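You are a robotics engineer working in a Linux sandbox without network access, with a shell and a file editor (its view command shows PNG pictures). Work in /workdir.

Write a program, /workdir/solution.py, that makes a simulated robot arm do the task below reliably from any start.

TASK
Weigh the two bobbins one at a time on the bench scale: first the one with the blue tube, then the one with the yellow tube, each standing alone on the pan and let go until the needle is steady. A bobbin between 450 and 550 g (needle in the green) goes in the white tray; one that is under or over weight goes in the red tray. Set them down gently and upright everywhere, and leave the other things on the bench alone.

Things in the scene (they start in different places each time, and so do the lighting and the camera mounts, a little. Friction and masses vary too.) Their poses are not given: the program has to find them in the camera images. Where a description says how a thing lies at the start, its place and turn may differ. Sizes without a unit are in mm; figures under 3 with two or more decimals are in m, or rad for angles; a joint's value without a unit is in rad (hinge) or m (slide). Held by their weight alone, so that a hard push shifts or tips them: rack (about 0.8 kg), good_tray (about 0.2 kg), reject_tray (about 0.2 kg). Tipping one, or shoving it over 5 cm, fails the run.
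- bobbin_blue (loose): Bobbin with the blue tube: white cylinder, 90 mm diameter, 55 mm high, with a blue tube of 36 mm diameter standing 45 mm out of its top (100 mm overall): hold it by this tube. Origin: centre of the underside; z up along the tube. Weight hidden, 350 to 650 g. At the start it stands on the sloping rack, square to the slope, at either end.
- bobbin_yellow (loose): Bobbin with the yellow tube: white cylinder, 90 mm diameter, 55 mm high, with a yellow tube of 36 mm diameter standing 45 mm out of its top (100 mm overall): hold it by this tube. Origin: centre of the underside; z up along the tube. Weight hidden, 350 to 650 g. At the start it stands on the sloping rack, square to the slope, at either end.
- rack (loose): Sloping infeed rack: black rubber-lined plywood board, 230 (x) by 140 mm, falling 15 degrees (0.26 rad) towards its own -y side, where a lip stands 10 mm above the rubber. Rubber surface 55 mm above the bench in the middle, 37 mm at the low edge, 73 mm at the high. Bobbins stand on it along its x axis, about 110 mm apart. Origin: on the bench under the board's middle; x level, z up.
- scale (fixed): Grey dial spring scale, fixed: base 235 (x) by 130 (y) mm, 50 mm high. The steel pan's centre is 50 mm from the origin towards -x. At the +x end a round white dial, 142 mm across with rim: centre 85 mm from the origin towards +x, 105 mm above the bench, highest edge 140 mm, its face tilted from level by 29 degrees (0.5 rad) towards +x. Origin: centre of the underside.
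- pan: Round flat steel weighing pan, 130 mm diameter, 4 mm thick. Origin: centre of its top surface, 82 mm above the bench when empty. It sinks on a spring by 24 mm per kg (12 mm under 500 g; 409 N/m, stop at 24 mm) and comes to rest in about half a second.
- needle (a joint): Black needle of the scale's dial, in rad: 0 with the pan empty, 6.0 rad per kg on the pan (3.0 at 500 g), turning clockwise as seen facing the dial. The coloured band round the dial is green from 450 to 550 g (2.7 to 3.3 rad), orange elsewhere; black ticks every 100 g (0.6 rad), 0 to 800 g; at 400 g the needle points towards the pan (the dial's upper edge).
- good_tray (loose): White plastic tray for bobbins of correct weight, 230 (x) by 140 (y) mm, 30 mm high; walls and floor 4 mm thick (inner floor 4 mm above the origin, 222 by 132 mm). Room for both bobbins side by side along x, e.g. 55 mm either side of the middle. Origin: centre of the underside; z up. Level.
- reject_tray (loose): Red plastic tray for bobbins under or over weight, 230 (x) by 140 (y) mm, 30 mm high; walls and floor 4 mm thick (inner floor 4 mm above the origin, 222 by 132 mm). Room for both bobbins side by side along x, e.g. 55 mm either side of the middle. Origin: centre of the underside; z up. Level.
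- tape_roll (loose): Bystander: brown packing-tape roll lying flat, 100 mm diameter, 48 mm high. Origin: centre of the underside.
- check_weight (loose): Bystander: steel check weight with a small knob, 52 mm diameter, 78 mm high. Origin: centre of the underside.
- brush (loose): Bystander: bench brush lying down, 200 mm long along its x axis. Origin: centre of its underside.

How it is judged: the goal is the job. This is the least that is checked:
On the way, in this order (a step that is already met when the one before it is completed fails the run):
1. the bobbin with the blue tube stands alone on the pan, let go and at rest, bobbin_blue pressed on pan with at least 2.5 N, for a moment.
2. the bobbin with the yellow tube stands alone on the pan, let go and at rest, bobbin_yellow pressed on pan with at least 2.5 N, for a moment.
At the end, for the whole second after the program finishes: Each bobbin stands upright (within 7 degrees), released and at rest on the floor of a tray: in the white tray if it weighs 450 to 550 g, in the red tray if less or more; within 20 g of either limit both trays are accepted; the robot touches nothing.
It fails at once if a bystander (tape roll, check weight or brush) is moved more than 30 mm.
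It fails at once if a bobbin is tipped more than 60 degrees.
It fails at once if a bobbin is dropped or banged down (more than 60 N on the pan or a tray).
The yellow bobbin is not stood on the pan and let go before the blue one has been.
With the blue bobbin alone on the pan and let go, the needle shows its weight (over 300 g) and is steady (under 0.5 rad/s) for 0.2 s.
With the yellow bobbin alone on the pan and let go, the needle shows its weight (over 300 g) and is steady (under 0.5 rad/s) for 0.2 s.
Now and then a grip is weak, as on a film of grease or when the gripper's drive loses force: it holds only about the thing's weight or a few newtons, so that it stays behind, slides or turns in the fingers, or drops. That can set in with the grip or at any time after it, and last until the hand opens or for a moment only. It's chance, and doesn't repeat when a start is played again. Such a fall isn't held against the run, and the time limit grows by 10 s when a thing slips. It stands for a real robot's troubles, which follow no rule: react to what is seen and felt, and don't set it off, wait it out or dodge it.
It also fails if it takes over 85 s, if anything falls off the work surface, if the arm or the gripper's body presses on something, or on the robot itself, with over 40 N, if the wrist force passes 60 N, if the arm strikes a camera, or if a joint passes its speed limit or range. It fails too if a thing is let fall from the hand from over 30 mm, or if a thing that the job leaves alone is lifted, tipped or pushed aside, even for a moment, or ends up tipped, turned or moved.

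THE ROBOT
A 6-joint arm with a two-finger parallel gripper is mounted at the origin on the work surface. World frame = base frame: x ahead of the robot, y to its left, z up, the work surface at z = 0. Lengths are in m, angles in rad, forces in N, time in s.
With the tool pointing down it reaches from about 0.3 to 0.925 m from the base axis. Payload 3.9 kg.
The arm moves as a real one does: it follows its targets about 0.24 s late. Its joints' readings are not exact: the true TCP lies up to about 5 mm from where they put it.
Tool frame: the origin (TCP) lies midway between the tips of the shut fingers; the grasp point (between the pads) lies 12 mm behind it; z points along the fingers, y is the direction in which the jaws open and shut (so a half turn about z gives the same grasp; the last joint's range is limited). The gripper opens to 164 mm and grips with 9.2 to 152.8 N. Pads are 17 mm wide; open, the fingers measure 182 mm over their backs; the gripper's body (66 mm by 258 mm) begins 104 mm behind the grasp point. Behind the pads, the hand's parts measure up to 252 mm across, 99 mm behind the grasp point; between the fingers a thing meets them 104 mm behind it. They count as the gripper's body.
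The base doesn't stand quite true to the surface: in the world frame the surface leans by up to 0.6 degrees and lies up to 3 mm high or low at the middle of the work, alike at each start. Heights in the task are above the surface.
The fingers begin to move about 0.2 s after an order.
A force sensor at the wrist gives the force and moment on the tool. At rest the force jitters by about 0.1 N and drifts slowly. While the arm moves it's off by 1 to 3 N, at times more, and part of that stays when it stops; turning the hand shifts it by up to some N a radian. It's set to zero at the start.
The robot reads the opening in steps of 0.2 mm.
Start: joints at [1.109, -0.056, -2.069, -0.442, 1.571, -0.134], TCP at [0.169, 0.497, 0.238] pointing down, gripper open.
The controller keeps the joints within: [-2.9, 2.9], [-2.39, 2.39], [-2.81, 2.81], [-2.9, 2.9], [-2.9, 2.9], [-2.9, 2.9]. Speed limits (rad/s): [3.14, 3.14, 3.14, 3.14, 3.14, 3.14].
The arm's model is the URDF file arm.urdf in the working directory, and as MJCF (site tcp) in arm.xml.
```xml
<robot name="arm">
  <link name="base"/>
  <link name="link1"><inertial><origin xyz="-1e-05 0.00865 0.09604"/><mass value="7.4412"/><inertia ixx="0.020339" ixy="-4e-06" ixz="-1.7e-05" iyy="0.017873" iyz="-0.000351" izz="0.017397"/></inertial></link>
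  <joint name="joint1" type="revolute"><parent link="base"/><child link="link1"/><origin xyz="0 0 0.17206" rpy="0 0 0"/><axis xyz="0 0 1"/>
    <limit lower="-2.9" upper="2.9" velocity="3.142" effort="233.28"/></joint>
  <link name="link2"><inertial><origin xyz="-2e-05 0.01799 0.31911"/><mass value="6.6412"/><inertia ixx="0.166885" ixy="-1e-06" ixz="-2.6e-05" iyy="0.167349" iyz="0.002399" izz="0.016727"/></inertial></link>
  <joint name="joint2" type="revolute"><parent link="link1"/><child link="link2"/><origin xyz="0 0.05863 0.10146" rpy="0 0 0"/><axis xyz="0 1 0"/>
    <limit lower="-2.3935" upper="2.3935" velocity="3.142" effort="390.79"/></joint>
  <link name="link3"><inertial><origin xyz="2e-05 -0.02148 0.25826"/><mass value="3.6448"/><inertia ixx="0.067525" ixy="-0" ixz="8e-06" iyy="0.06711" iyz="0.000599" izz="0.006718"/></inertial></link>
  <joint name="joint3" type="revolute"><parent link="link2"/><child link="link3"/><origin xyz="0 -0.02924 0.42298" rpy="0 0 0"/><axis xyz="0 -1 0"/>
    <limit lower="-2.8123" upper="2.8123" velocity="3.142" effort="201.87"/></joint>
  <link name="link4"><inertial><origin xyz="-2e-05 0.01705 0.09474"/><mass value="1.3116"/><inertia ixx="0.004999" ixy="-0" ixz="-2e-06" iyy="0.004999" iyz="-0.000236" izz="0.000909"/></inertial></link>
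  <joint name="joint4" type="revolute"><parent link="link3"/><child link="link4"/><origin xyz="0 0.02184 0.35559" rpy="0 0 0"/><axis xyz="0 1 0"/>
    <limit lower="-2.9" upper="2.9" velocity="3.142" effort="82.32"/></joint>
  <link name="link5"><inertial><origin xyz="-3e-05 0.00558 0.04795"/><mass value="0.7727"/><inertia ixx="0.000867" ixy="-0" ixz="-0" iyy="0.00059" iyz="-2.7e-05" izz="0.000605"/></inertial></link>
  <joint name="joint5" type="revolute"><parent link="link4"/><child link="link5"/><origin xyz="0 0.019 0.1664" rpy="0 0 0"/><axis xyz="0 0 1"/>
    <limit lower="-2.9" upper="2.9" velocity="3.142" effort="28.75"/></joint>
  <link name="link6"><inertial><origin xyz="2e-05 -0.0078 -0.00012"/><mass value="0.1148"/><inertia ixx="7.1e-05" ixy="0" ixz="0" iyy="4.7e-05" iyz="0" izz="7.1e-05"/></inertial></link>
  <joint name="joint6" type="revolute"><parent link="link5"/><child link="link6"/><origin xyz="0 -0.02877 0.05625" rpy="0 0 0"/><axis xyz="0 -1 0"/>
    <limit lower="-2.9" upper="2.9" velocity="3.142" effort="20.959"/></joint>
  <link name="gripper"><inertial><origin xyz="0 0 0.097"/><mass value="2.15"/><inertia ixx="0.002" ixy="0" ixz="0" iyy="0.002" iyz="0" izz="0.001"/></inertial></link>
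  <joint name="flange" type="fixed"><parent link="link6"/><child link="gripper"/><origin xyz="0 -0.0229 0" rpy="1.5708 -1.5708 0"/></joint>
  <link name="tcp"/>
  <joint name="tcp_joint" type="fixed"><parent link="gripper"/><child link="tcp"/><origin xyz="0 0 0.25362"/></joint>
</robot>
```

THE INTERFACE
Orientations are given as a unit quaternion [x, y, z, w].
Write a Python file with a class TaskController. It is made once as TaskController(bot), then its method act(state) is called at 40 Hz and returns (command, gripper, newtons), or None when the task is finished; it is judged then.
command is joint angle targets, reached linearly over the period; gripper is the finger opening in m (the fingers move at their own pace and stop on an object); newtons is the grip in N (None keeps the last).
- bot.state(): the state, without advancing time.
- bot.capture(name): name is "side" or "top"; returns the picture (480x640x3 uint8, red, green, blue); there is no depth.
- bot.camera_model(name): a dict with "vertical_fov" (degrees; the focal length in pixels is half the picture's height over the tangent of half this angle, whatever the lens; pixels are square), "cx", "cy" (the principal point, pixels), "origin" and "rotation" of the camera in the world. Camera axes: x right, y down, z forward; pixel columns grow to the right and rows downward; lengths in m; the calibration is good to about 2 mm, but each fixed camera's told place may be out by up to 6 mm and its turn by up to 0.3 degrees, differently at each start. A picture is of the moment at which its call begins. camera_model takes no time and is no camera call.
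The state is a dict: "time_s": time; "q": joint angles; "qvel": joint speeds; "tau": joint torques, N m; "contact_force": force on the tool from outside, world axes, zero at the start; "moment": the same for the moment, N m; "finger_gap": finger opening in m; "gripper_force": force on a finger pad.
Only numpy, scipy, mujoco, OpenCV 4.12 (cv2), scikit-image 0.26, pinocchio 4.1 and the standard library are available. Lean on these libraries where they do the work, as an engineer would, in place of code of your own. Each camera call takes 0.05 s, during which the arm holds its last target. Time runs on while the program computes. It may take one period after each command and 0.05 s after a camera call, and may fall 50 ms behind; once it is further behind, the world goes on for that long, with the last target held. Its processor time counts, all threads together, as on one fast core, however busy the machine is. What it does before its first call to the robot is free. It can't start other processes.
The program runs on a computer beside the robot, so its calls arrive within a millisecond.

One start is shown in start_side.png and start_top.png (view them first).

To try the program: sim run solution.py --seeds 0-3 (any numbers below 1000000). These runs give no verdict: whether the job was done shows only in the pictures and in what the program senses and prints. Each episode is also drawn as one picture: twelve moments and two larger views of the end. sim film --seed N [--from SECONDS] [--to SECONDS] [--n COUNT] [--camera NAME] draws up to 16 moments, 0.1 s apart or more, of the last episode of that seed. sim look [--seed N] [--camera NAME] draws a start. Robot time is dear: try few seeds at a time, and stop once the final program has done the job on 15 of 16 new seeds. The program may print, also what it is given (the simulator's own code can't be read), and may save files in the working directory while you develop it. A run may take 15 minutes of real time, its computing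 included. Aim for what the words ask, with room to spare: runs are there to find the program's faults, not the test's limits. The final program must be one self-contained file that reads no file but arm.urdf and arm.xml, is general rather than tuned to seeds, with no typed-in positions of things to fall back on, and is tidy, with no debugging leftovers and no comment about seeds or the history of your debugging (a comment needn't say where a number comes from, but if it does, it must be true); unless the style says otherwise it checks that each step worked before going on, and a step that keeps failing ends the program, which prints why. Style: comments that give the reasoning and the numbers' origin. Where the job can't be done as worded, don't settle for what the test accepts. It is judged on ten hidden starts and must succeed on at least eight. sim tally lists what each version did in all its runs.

View /workdir/start_side.png

View /workdir/start_top.png

```bash
cd /workdir; ls -la; cat arm.xml; sim --help; nproc
```

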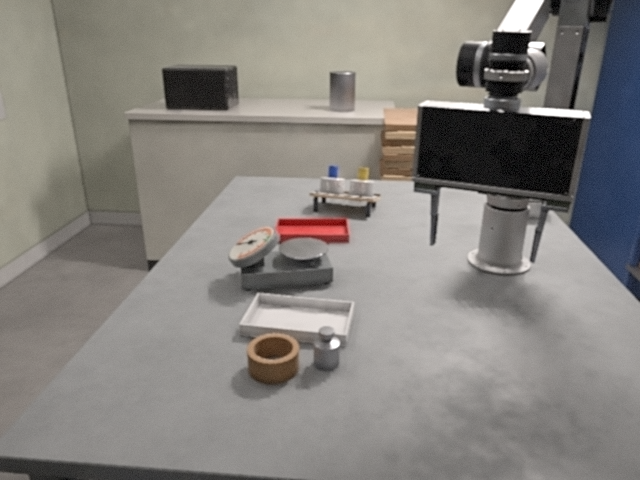

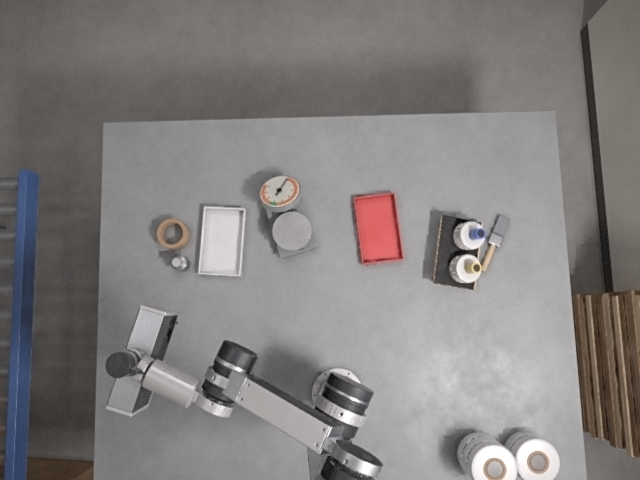

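```text
total 764
drwxr-xr-x  3 agent agent   4096 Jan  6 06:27 .
drwxr-xr-x 23 root  root    4096 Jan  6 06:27 ..
-rw-r--r--  1 agent agent   3058 Jan  1  1970 arm.urdf
-rw-r--r--  1 agent agent   2095 Jan  1  1970 arm.xml
drwxr-xr-x  2 agent agent   4096 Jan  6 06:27 pics
-rw-r--r--  1 agent agent 399798 Jan  1  1970 start_side.png
-rw-r--r--  1 agent agent 358225 Jan  1  1970 start_top.png
<mujoco model="arm">
  <compiler angle="radian" eulerseq="XYZ"/>
  <worldbody>
    <body name="link1" pos="0 0 0.17206" euler="0 0 0">
      <joint name="joint1" axis="0 0 1" range="-2.9 2.9" armature="1.52"/>
      <inertial pos="-1e-05 0.00865 0.09604" mass="7.4412" fullinertia="0.020339 0.017873 0.017397 -4e-06 -1.7e-05 -0.000351"/>
      <body name="link2" pos="0 0.05863 0.10146" euler="0 0 0">
        <joint name="joint2" axis="0 1 0" range="-2.3935 2.3935" armature="2.82"/>
        <inertial pos="-2e-05 0.01799 0.31911" mass="6.6412" fullinertia="0.166885 0.167349 0.016727 -1e-06 -2.6e-05 0.002399"/>
        <body name="link3" pos="0 -0.02924 0.42298" euler="0 0 0">
          <joint name="joint3" axis="0 -1 0" range="-2.8123 2.8123" armature="0.999"/>
          <inertial pos="2e-05 -0.02148 0.25826" mass="3.6448" fullinertia="0.067525 0.06711 0.006718 -0 8e-06 0.000599"/>
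          <body name="link4" pos="0 0.02184 0.35559" euler="0 0 0">
            <joint name="joint4" axis="0 1 0" range="-2.9 2.9" armature="0.495"/>
            <inertial pos="-2e-05 0.01705 0.09474" mass="1.3116" fullinertia="0.004999 0.004999 0.000909 -0 -2e-06 -0.000236"/>
            <body name="link5" pos="0 0.019 0.1664" euler="0 0 0">
              <joint name="joint5" axis="0 0 1" range="-2.9 2.9" armature="0.155"/>
              <inertial pos="-3e-05 0.00558 0.04795" mass="0.7727" fullinertia="0.000867 0.00059 0.000605 -0 -0 -2.7e-05"/>
              <body name="link6" pos="0 -0.02877 0.05625" euler="0 0 0">
                <joint name="joint6" axis="0 -1 0" range="-2.9 2.9" armature="0.115"/>
                <inertial pos="2e-05 -0.0078 -0.00012" mass="0.1148" fullinertia="7.1e-05 4.7e-05 7.1e-05 0 0 0"/>
                <body name="gripper" pos="0 -0.0229 0" euler="1.5708 -1.5708 0">
                  <inertial pos="0 0 0.097" mass="2.15" diaginertia="0.002 0.002 0.001"/>
                  <site name="tcp" pos="0 0 0.25362"/>
                </body>
              </body>
            </body>
          </body>
        </body>
      </body>
    </body>
  </worldbody>
</mujoco>usage: sim [-h] {run,look,film,tally} ...

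positional arguments:
  {run,look,film,tally}

options:
  -h, --help            show this help message and exit
4
```

```bash
cd /workdir; sim run --help; sim look --help; sim film --help; for s in 1 2 3 4 5 6; do sim look --seed $s; done; ls pics
```

```text
usage: sim run [-h] [--seeds SEEDS] [--film] program

positional arguments:
  program

options:
  -h, --help     show this help message and exit
  --seeds SEEDS
  --film
usage: sim look [-h] [--seed SEED] [--camera CAMERA]

options:
  -h, --help       show this help message and exit
  --seed SEED
  --camera CAMERA
usage: sim film [-h] [--seed SEED] [--from START] [--to STOP] [--n N]
                [--camera CAMERA]

options:
  -h, --help       show this help message and exit
  --seed SEED
  --from START
  --to STOP
  --n N
  --camera CAMERA
picture: /workdir/pics/look_1.png
picture: /workdir/pics/look_2.png
picture: /workdir/pics/look_3.png
picture: /workdir/pics/look_4.png
picture: /workdir/pics/look_5.png
picture: /workdir/pics/look_6.png
look_1.png
look_2.png
look_3.png
look_4.png
look_5.png
look_6.png
```

```bash
cd /workdir; python -c "
import cv2,numpy as np
I=[cv2.imread(f'pics/look_{i}.png') for i in range(1,7)]
print(I[0].shape)
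cv2.imwrite('m.png',np.vstack([np.hstack(I[i:i+2]) for i in (0,2,4)]) if I[0].shape[1]<700 else np.vstack(I[:3]))
cv2.imwrite('m2.png',np.vstack(I[3:]))
"
```

View /workdir/m.png

View /workdir/m2.png

```text
(480, 640, 3)
```

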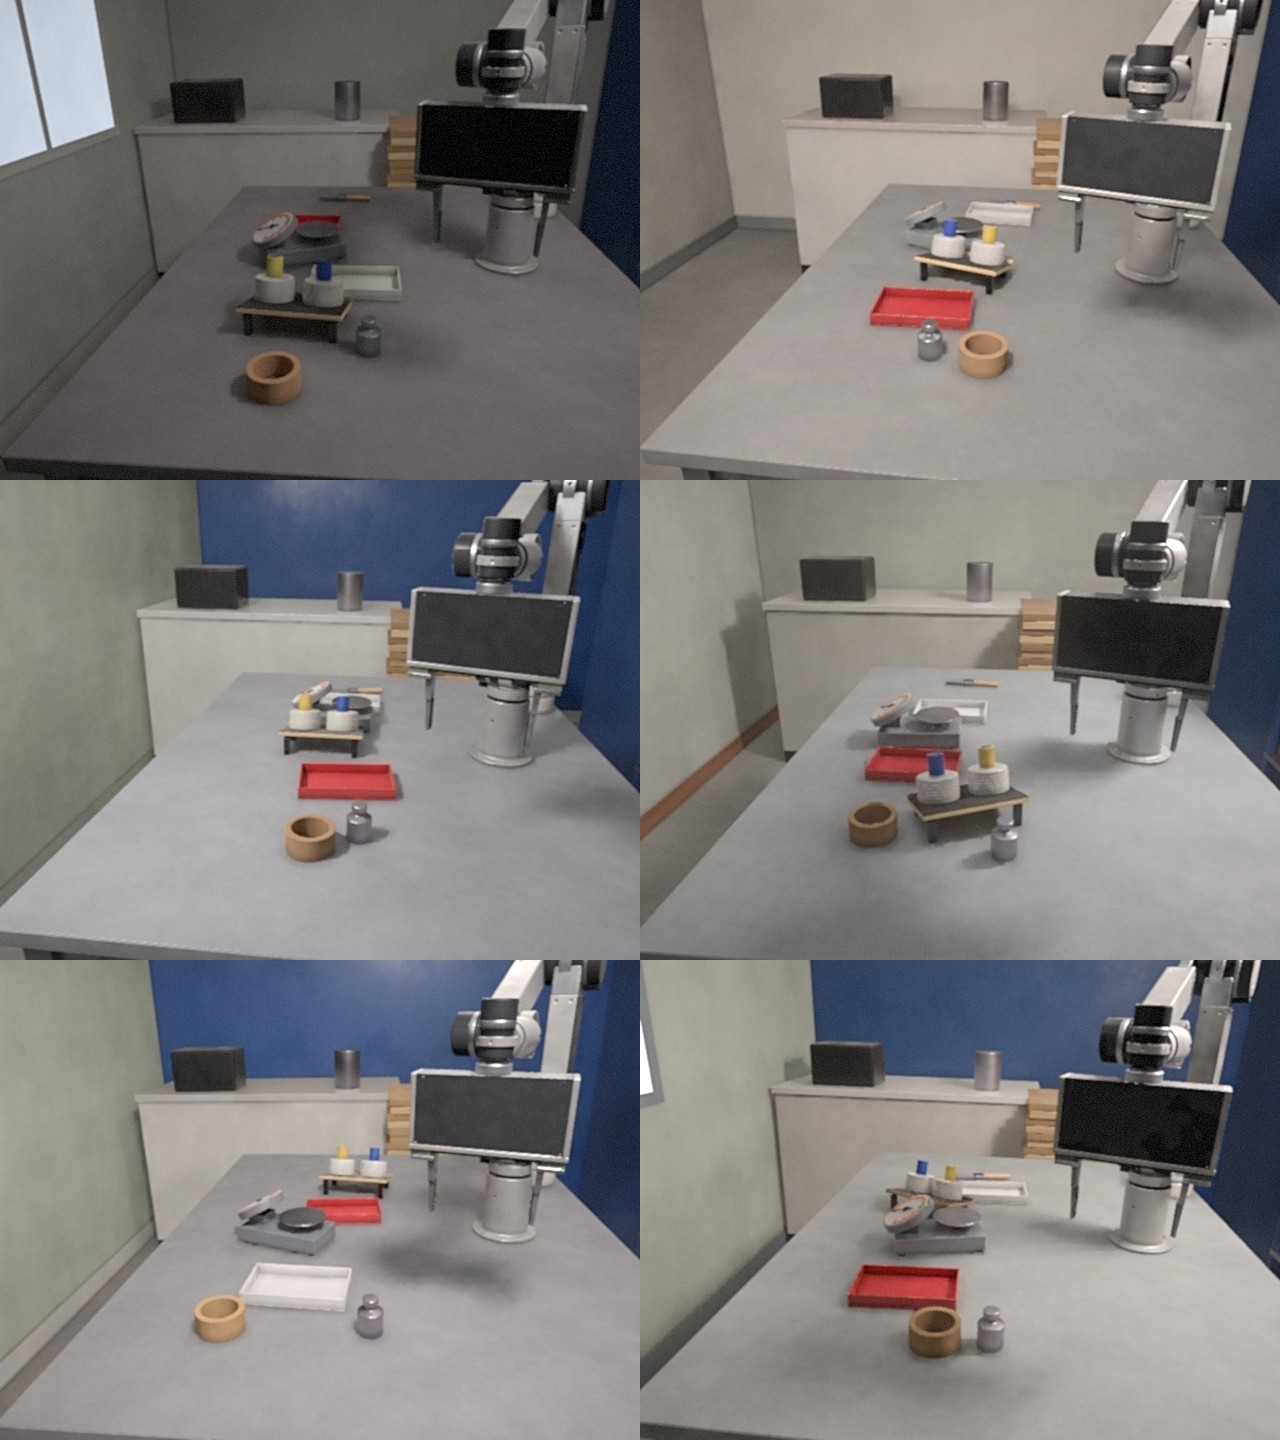

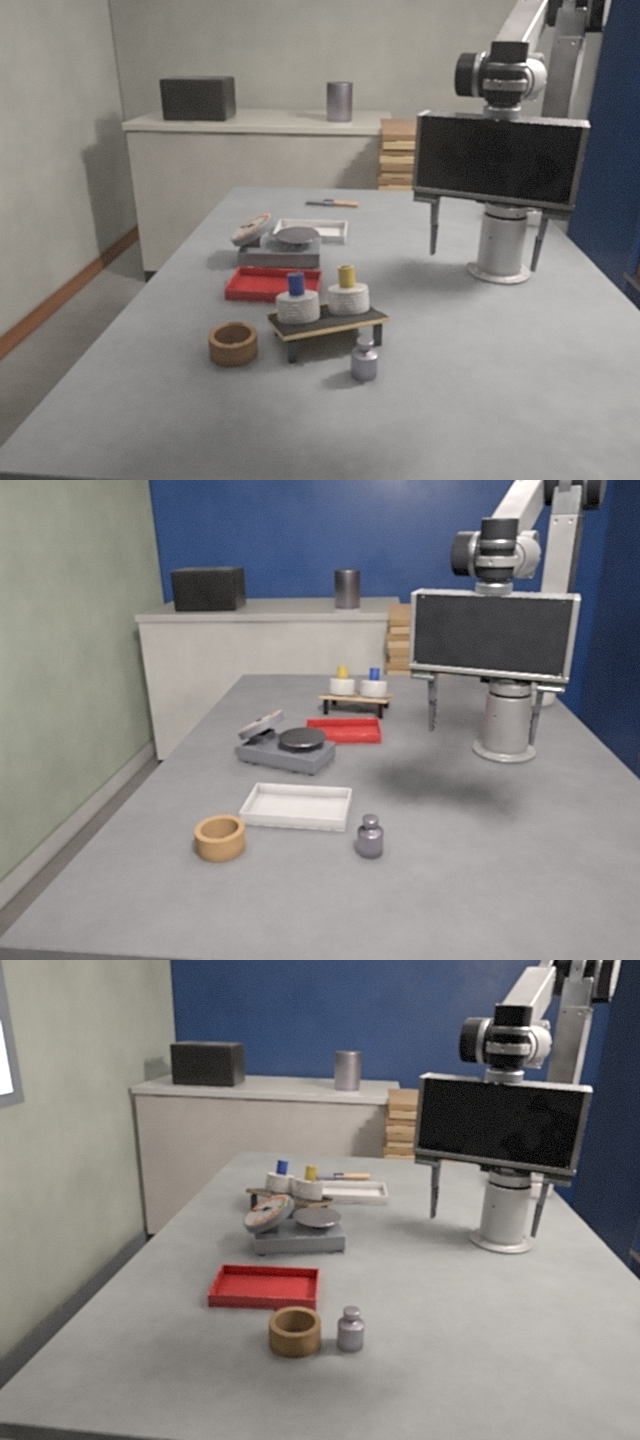

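```bash
cd /workdir; mkdir -p data; cat > probe.py <<'E'
import numpy as np, pickle, glob
class TaskController:
    def __init__(s,bot):
        d={n:([bot.capture(n) for _ in range(3)],bot.camera_model(n)) for n in("top","side")}
        d['state']=bot.state()
        import hashlib
        pickle.dump(d,open('/workdir/data/p_%s.pkl'%hashlib.md5(d['top'][0][0].tobytes()).hexdigest()[:6],'wb'))
        print(d['top'][1],d['side'][1],d['state'])
    def act(s,st): return None
E
time sim run probe.py --seeds 0-11 2>&1 | cut -c1-1500 | head -40; ls -ltr data
```

```text
seed 0: ran (1.6 s)
  peaks (forces smoothed over 0.04 s; joint_speed as a share of its limit): {'wrist_N': 0.05, 'joint_speed': 0.0}
  printed:
    {'vertical_fov': 47.95220190735306, 'cx': 323.43053513334536, 'cy': 240.32208982836877, 'origin': array([0.28651671, 0.02583592, 1.80975353]), 'rotation': array([-0.70315023,  0.70796192, -0.04944234,  0.04387629])} {'vertical_fov': 49.58498145534086, 'cx': 322.97740016533186, 'cy': 233.40430186253224, 'origin': array([0.37002088, 1.37929757, 0.57995905]), 'rotation': array([-0.05438442,  0.8170988 , -0.57343901,  0.02365568])} {'time_s': 0.3, 'q': array([ 1.10880334, -0.05629334, -2.06954523, -0.44137547,  1.57080149,
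           -0.13419993]), 'qvel': array([-9.21975918e-05,  1.25962864e-03, -5.02211363e-04, -7.58548731e-04,
           -4.18720621e-04, -1.06213866e-04]), 'tau': array([-9.89284642e-02, -3.11033684e+01,  2.97245915e+01, -7.83112557e+00,
           -1.19055976e-02, -1.08019944e-03]), 'contact_force': array([-0.06483035,  0.04450358, -0.07603933]), 'moment': array([ 0.00777496,  0.00523228, -0.00650053]), 'gripper_force': 0.0, 'finger_gap': 0.164079}
seed 1: ran (1.66 s, 0.06 s of it while the program computed)
  peaks (forces smoothed over 0.04 s; joint_speed as a share of its limit): {'wrist_N': 0.05, 'joint_speed': 0.0}
  printed:
    {'vertical_fov': 47.95220190735306, 'cx': 323.43053513334536, 'cy': 240.32208982836877, 'origin': array([0.26910488, 0.03655195, 1.83081849]), 'rotation': array([-0.69838202,  0.71240984, -0.04975332,  0.04753293])} {'vertical_fov': 49.58498145534086, 'cx': 322.97740016533186, 'cy': 233.40430186253224, 'origin': array([0.36965184, 1.39372437, 0.59428124]), 'rotation': array([-0.03577012,  0.8199675 , -0.57024225,  0.03460617])} {'time_s': 0.3583, 'q': array([ 1.10880097, -0.05629502, -2.06954499, -0.44137686,  1.57080188,
           -0.13419782]), 'qvel': array([-1.26428756e-03,  5.56586760e-04,  1.40482695e-03,  1.65363978e-05,
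            2.27930142e-04, -1.00839621e-04]), 'tau': array([-9.38738839e-02, -3.11000351e+01,  2.97189573e+01, -7.84599398e+00,
           -1.88812161e-02, -6.12653322e-03]), 'contact_force': array([0.19000555, 0.0429087 , 0.02967637]), 'moment': array([ 5.73857843e-05,  3.51348935e-03, -5.13400384e-03]), 'gripper_force': 0.0, 'finger_gap': 0.164079}
seed 2: ran (1.6 s)
  peaks (forces smoothed over 0.04 s; joint_speed as a share of its limit): {'wrist_N': 0.05, 'joint_speed': 0.0}
  printed:
    {'vertical_fov': 47.95220190735306, 'cx': 323.43053513334536, 'cy': 240.32208982836877, 'origin': array([0.28055764, 0.05354286, 1.83596111]), 'rotation': array([ 0.71115345, -0.69964295,  0.05652553, -0.03956495])} {'vertical_fov': 49.58498145534086, 'cx': 322.97740016533186, 'cy': 233.40430186253224, 'origin': array([0.36602255, 1.39780379, 0.61602705]), 'rotation': array([-0.05292339,  0.82203414, -0.56612643,  0.03098137])} {'time_s': 0.3, 'q': array([ 1.10879752, -0.05629445, -2.06954546, -0.44137596,  1.57080222,
           -0.13419988]), 'qvel': array([ 0.00062758,  0.00019502,  0.0002319 , -0.00089422, -0.00077933,
           -0.00028712]), 'tau': array([-1.02225470e-01, -3.10997839e+01,  2.97156625e+01, -7.83862543e+00,
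           -2.04160330e-02, -2.13666542e-03]), 'contact_force': array([ 0.089073  , -0.08488842, -0.02857004]), 'moment': array([-0.00181852, -0.00410902, -0.00909476]), 'gripper_force': 0.0, 'finger_gap': 0.164079}
seed 3: ran (1.6 s)
  peaks (forces smoothed over 0.04 s; joint_speed as a share of its limit): {'wrist_N': 0.05, 'joint_speed': 0.0}
  printed:
    {'vertical_fov': 47.95220190735306, 'cx': 323.43053513334536, 'cy': 240.32208982836877, 'origin': array([0.29359156, 0.036751  , 1.83692758]), 'rotation': array([ 0.71418582, -0.69759555,  0.0415051 , -0.0397039 ])} {'vertical_fov': 49.58498145534086, 'cx': 322.97740016533186, 'cy': 233.40430186253224, 'origin': array([0.34957027, 1.40315641, 0.58058354]), 'rotation': array([-0.04990448,  0.81106676, -0.5821882 ,  0.02715055])} {'time_s': 0.3, 'q': array([ 1.10880164, -0.0562947 , -2.06954615, -0.44137499,  1.57080237,
           -0.13420151]), 'qvel': array([-0.00082185,  0.00074752, -0.00022372, -0.0003449 ,  0.00087418,
           -0.00105753]), 'tau': array([-9.49474997e-02, -3.11051322e+01,  2.97283353e+01, -7.84208360e+00,
           -1.65903882e-02,  5.04799223e-03]), 'contact_force': array([-0.03404683,  0.07634568, -0.07418081]), 'moment': array([ 6.31953772e-03,  3.47172193e-05, -2.95161570e-03]), 'gripper_force': 0.0, 'finger_gap': 0.164079}
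seed 4: ran (1.6 s)
  peaks (forces smoothed over 0.04 s; joint_speed as a share of its limit): {'wrist_N': 0.05, 'joint_speed': 0.0}
  printed:
    {'vertical_fov': 47.95220190735306, 'cx': 323.43053513334536, 'cy': 240.32208982836877, 'origin': array([0.27017629, 0.02347242, 1.83429178]), 'rotation': array([ 0.70954607, -0.70122377,  0.04822939, -0.0500352 ])} {'vertical_fov': 49.58498145534086, 'cx': 322.97740016533186, 'cy': 233.40430186253224, 'origin': array([0.38535033, 1.3666807 , 0.60893856]), 'rotation': array([-0.0380407 ,  0.82220533, -0.56758207,  0.01954215])} {'time_s': 0.3, 'q': array([ 1.10880105, -0.05629462, -2.06954544, -0.44137513,  1.57080159,
           -0.13419973]), 'qvel': array([-2.68796736e-05, -8.60664979e-04, -1.68954573e-05, -4.60140898e-04,
           -3.24727251e-04,  6.54895645e-04]), 'tau': array([-9.63927639e-02, -3.11117202e+01,  2.97202542e+01, -7.84384333e+00,
           -1.17147027e-02, -6.55446087e-03]), 'contact_force': array([ 0.11946405, -0.12012663, -0.02000891]), 'moment': array([ 0.00528938, -0.00080982, -0.00108457]), 'gripper_force': 0.0, 'finger_gap': 0.164079}
seed 5: ran (1.6 s)
  peaks (forces smoothed over 0.04 s; joint_speed as a share of its limit): {'wrist_N': 0.05, 'joint_speed': 0.0}
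  printed:
    {'vertical_fov': 47.95220190735306, 'cx': 323.43053513334536, 'cy': 240.32208982836877, 'origin': array([0.27901792, 0.04833373, 1.82175533]), 'rotation': array([-0.700305  ,  0.71085365, -0.05214534,  0.03925373])} {'vertical_fov': 49.58498145534086, 'cx': 322.97740016533186, 'cy': 233.40430186253224, 'origin': array([0.35270153, 1.3904508 , 0.5998246 ]), 'rotation': array([-0.03727203,  0.81657805, -0.57471793,  0.03886367])} {'time_s': 0.3, 'q': array([ 1.10880181, -0.05629435, -2.06954706, -0.44137389,  1.57080309,
           -0.13419992]), 'qvel': array([-3.19567449e-05, -4.12917770e-04,  4.94889994e-04, -1.13809843e-04,
total 64848
-rw-r--r-- 1 agent agent 5530881 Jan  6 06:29 p_6e6a28.pkl
-rw-r--r-- 1 agent agent 5530881 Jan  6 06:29 p_fe261c.pkl
-rw-r--r-- 1 agent agent 5530881 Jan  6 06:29 p_277a07.pkl
-rw-r--r-- 1 agent agent 5530881 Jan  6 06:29 p_8e653a.pkl
-rw-r--r-- 1 agent agent 5530881 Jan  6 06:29 p_3e1100.pkl
-rw-r--r-- 1 agent agent 5530881 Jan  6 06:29 p_1b962d.pkl
-rw-r--r-- 1 agent agent 5530881 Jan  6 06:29 p_041668.pkl
-rw-r--r-- 1 agent agent 5530881 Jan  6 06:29 p_4d9aa1.pkl
-rw-r--r-- 1 agent agent 5530881 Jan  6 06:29 p_8291e6.pkl
-rw-r--r-- 1 agent agent 5530881 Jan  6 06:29 p_716ac0.pkl
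-rw-r--r-- 1 agent agent 5530881 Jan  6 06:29 p_4427a9.pkl
-rw-r--r-- 1 agent agent 5530881 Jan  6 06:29 p_236caf.pkl

real	0m33.838s
user	0m0.034s
sys	0m0.249s
```

```bash
cd /workdir; i=0; for f in $(ls -tr data/p_*); do mv $f data/s$i.pkl; i=$((i+1)); done; python -c "
import cv2,numpy as np,pickle
D=[pickle.load(open(f'data/s{i}.pkl','rb')) for i in range(12)]
I=[d['top'][0][0][90:400,60:620,::-1] for d in D]
cv2.imwrite('m.png',np.vstack([np.hstack(I[i:i+3]) for i in (0,3,6,9)]))
I=[cv2.resize(d['top'][0][0][140:320,130:540,::-1],None,fx=4,fy=4,interpolation=cv2.INTER_CUBIC) for d in D]
cv2.imwrite('m2.png',np.vstack(I[:2]))
a=np.array(D[0]['top'][0],float);print(a.std(0).mean())
"
```

View /workdir/m.png

View /workdir/m2.png

```text
1.027576435742943
```

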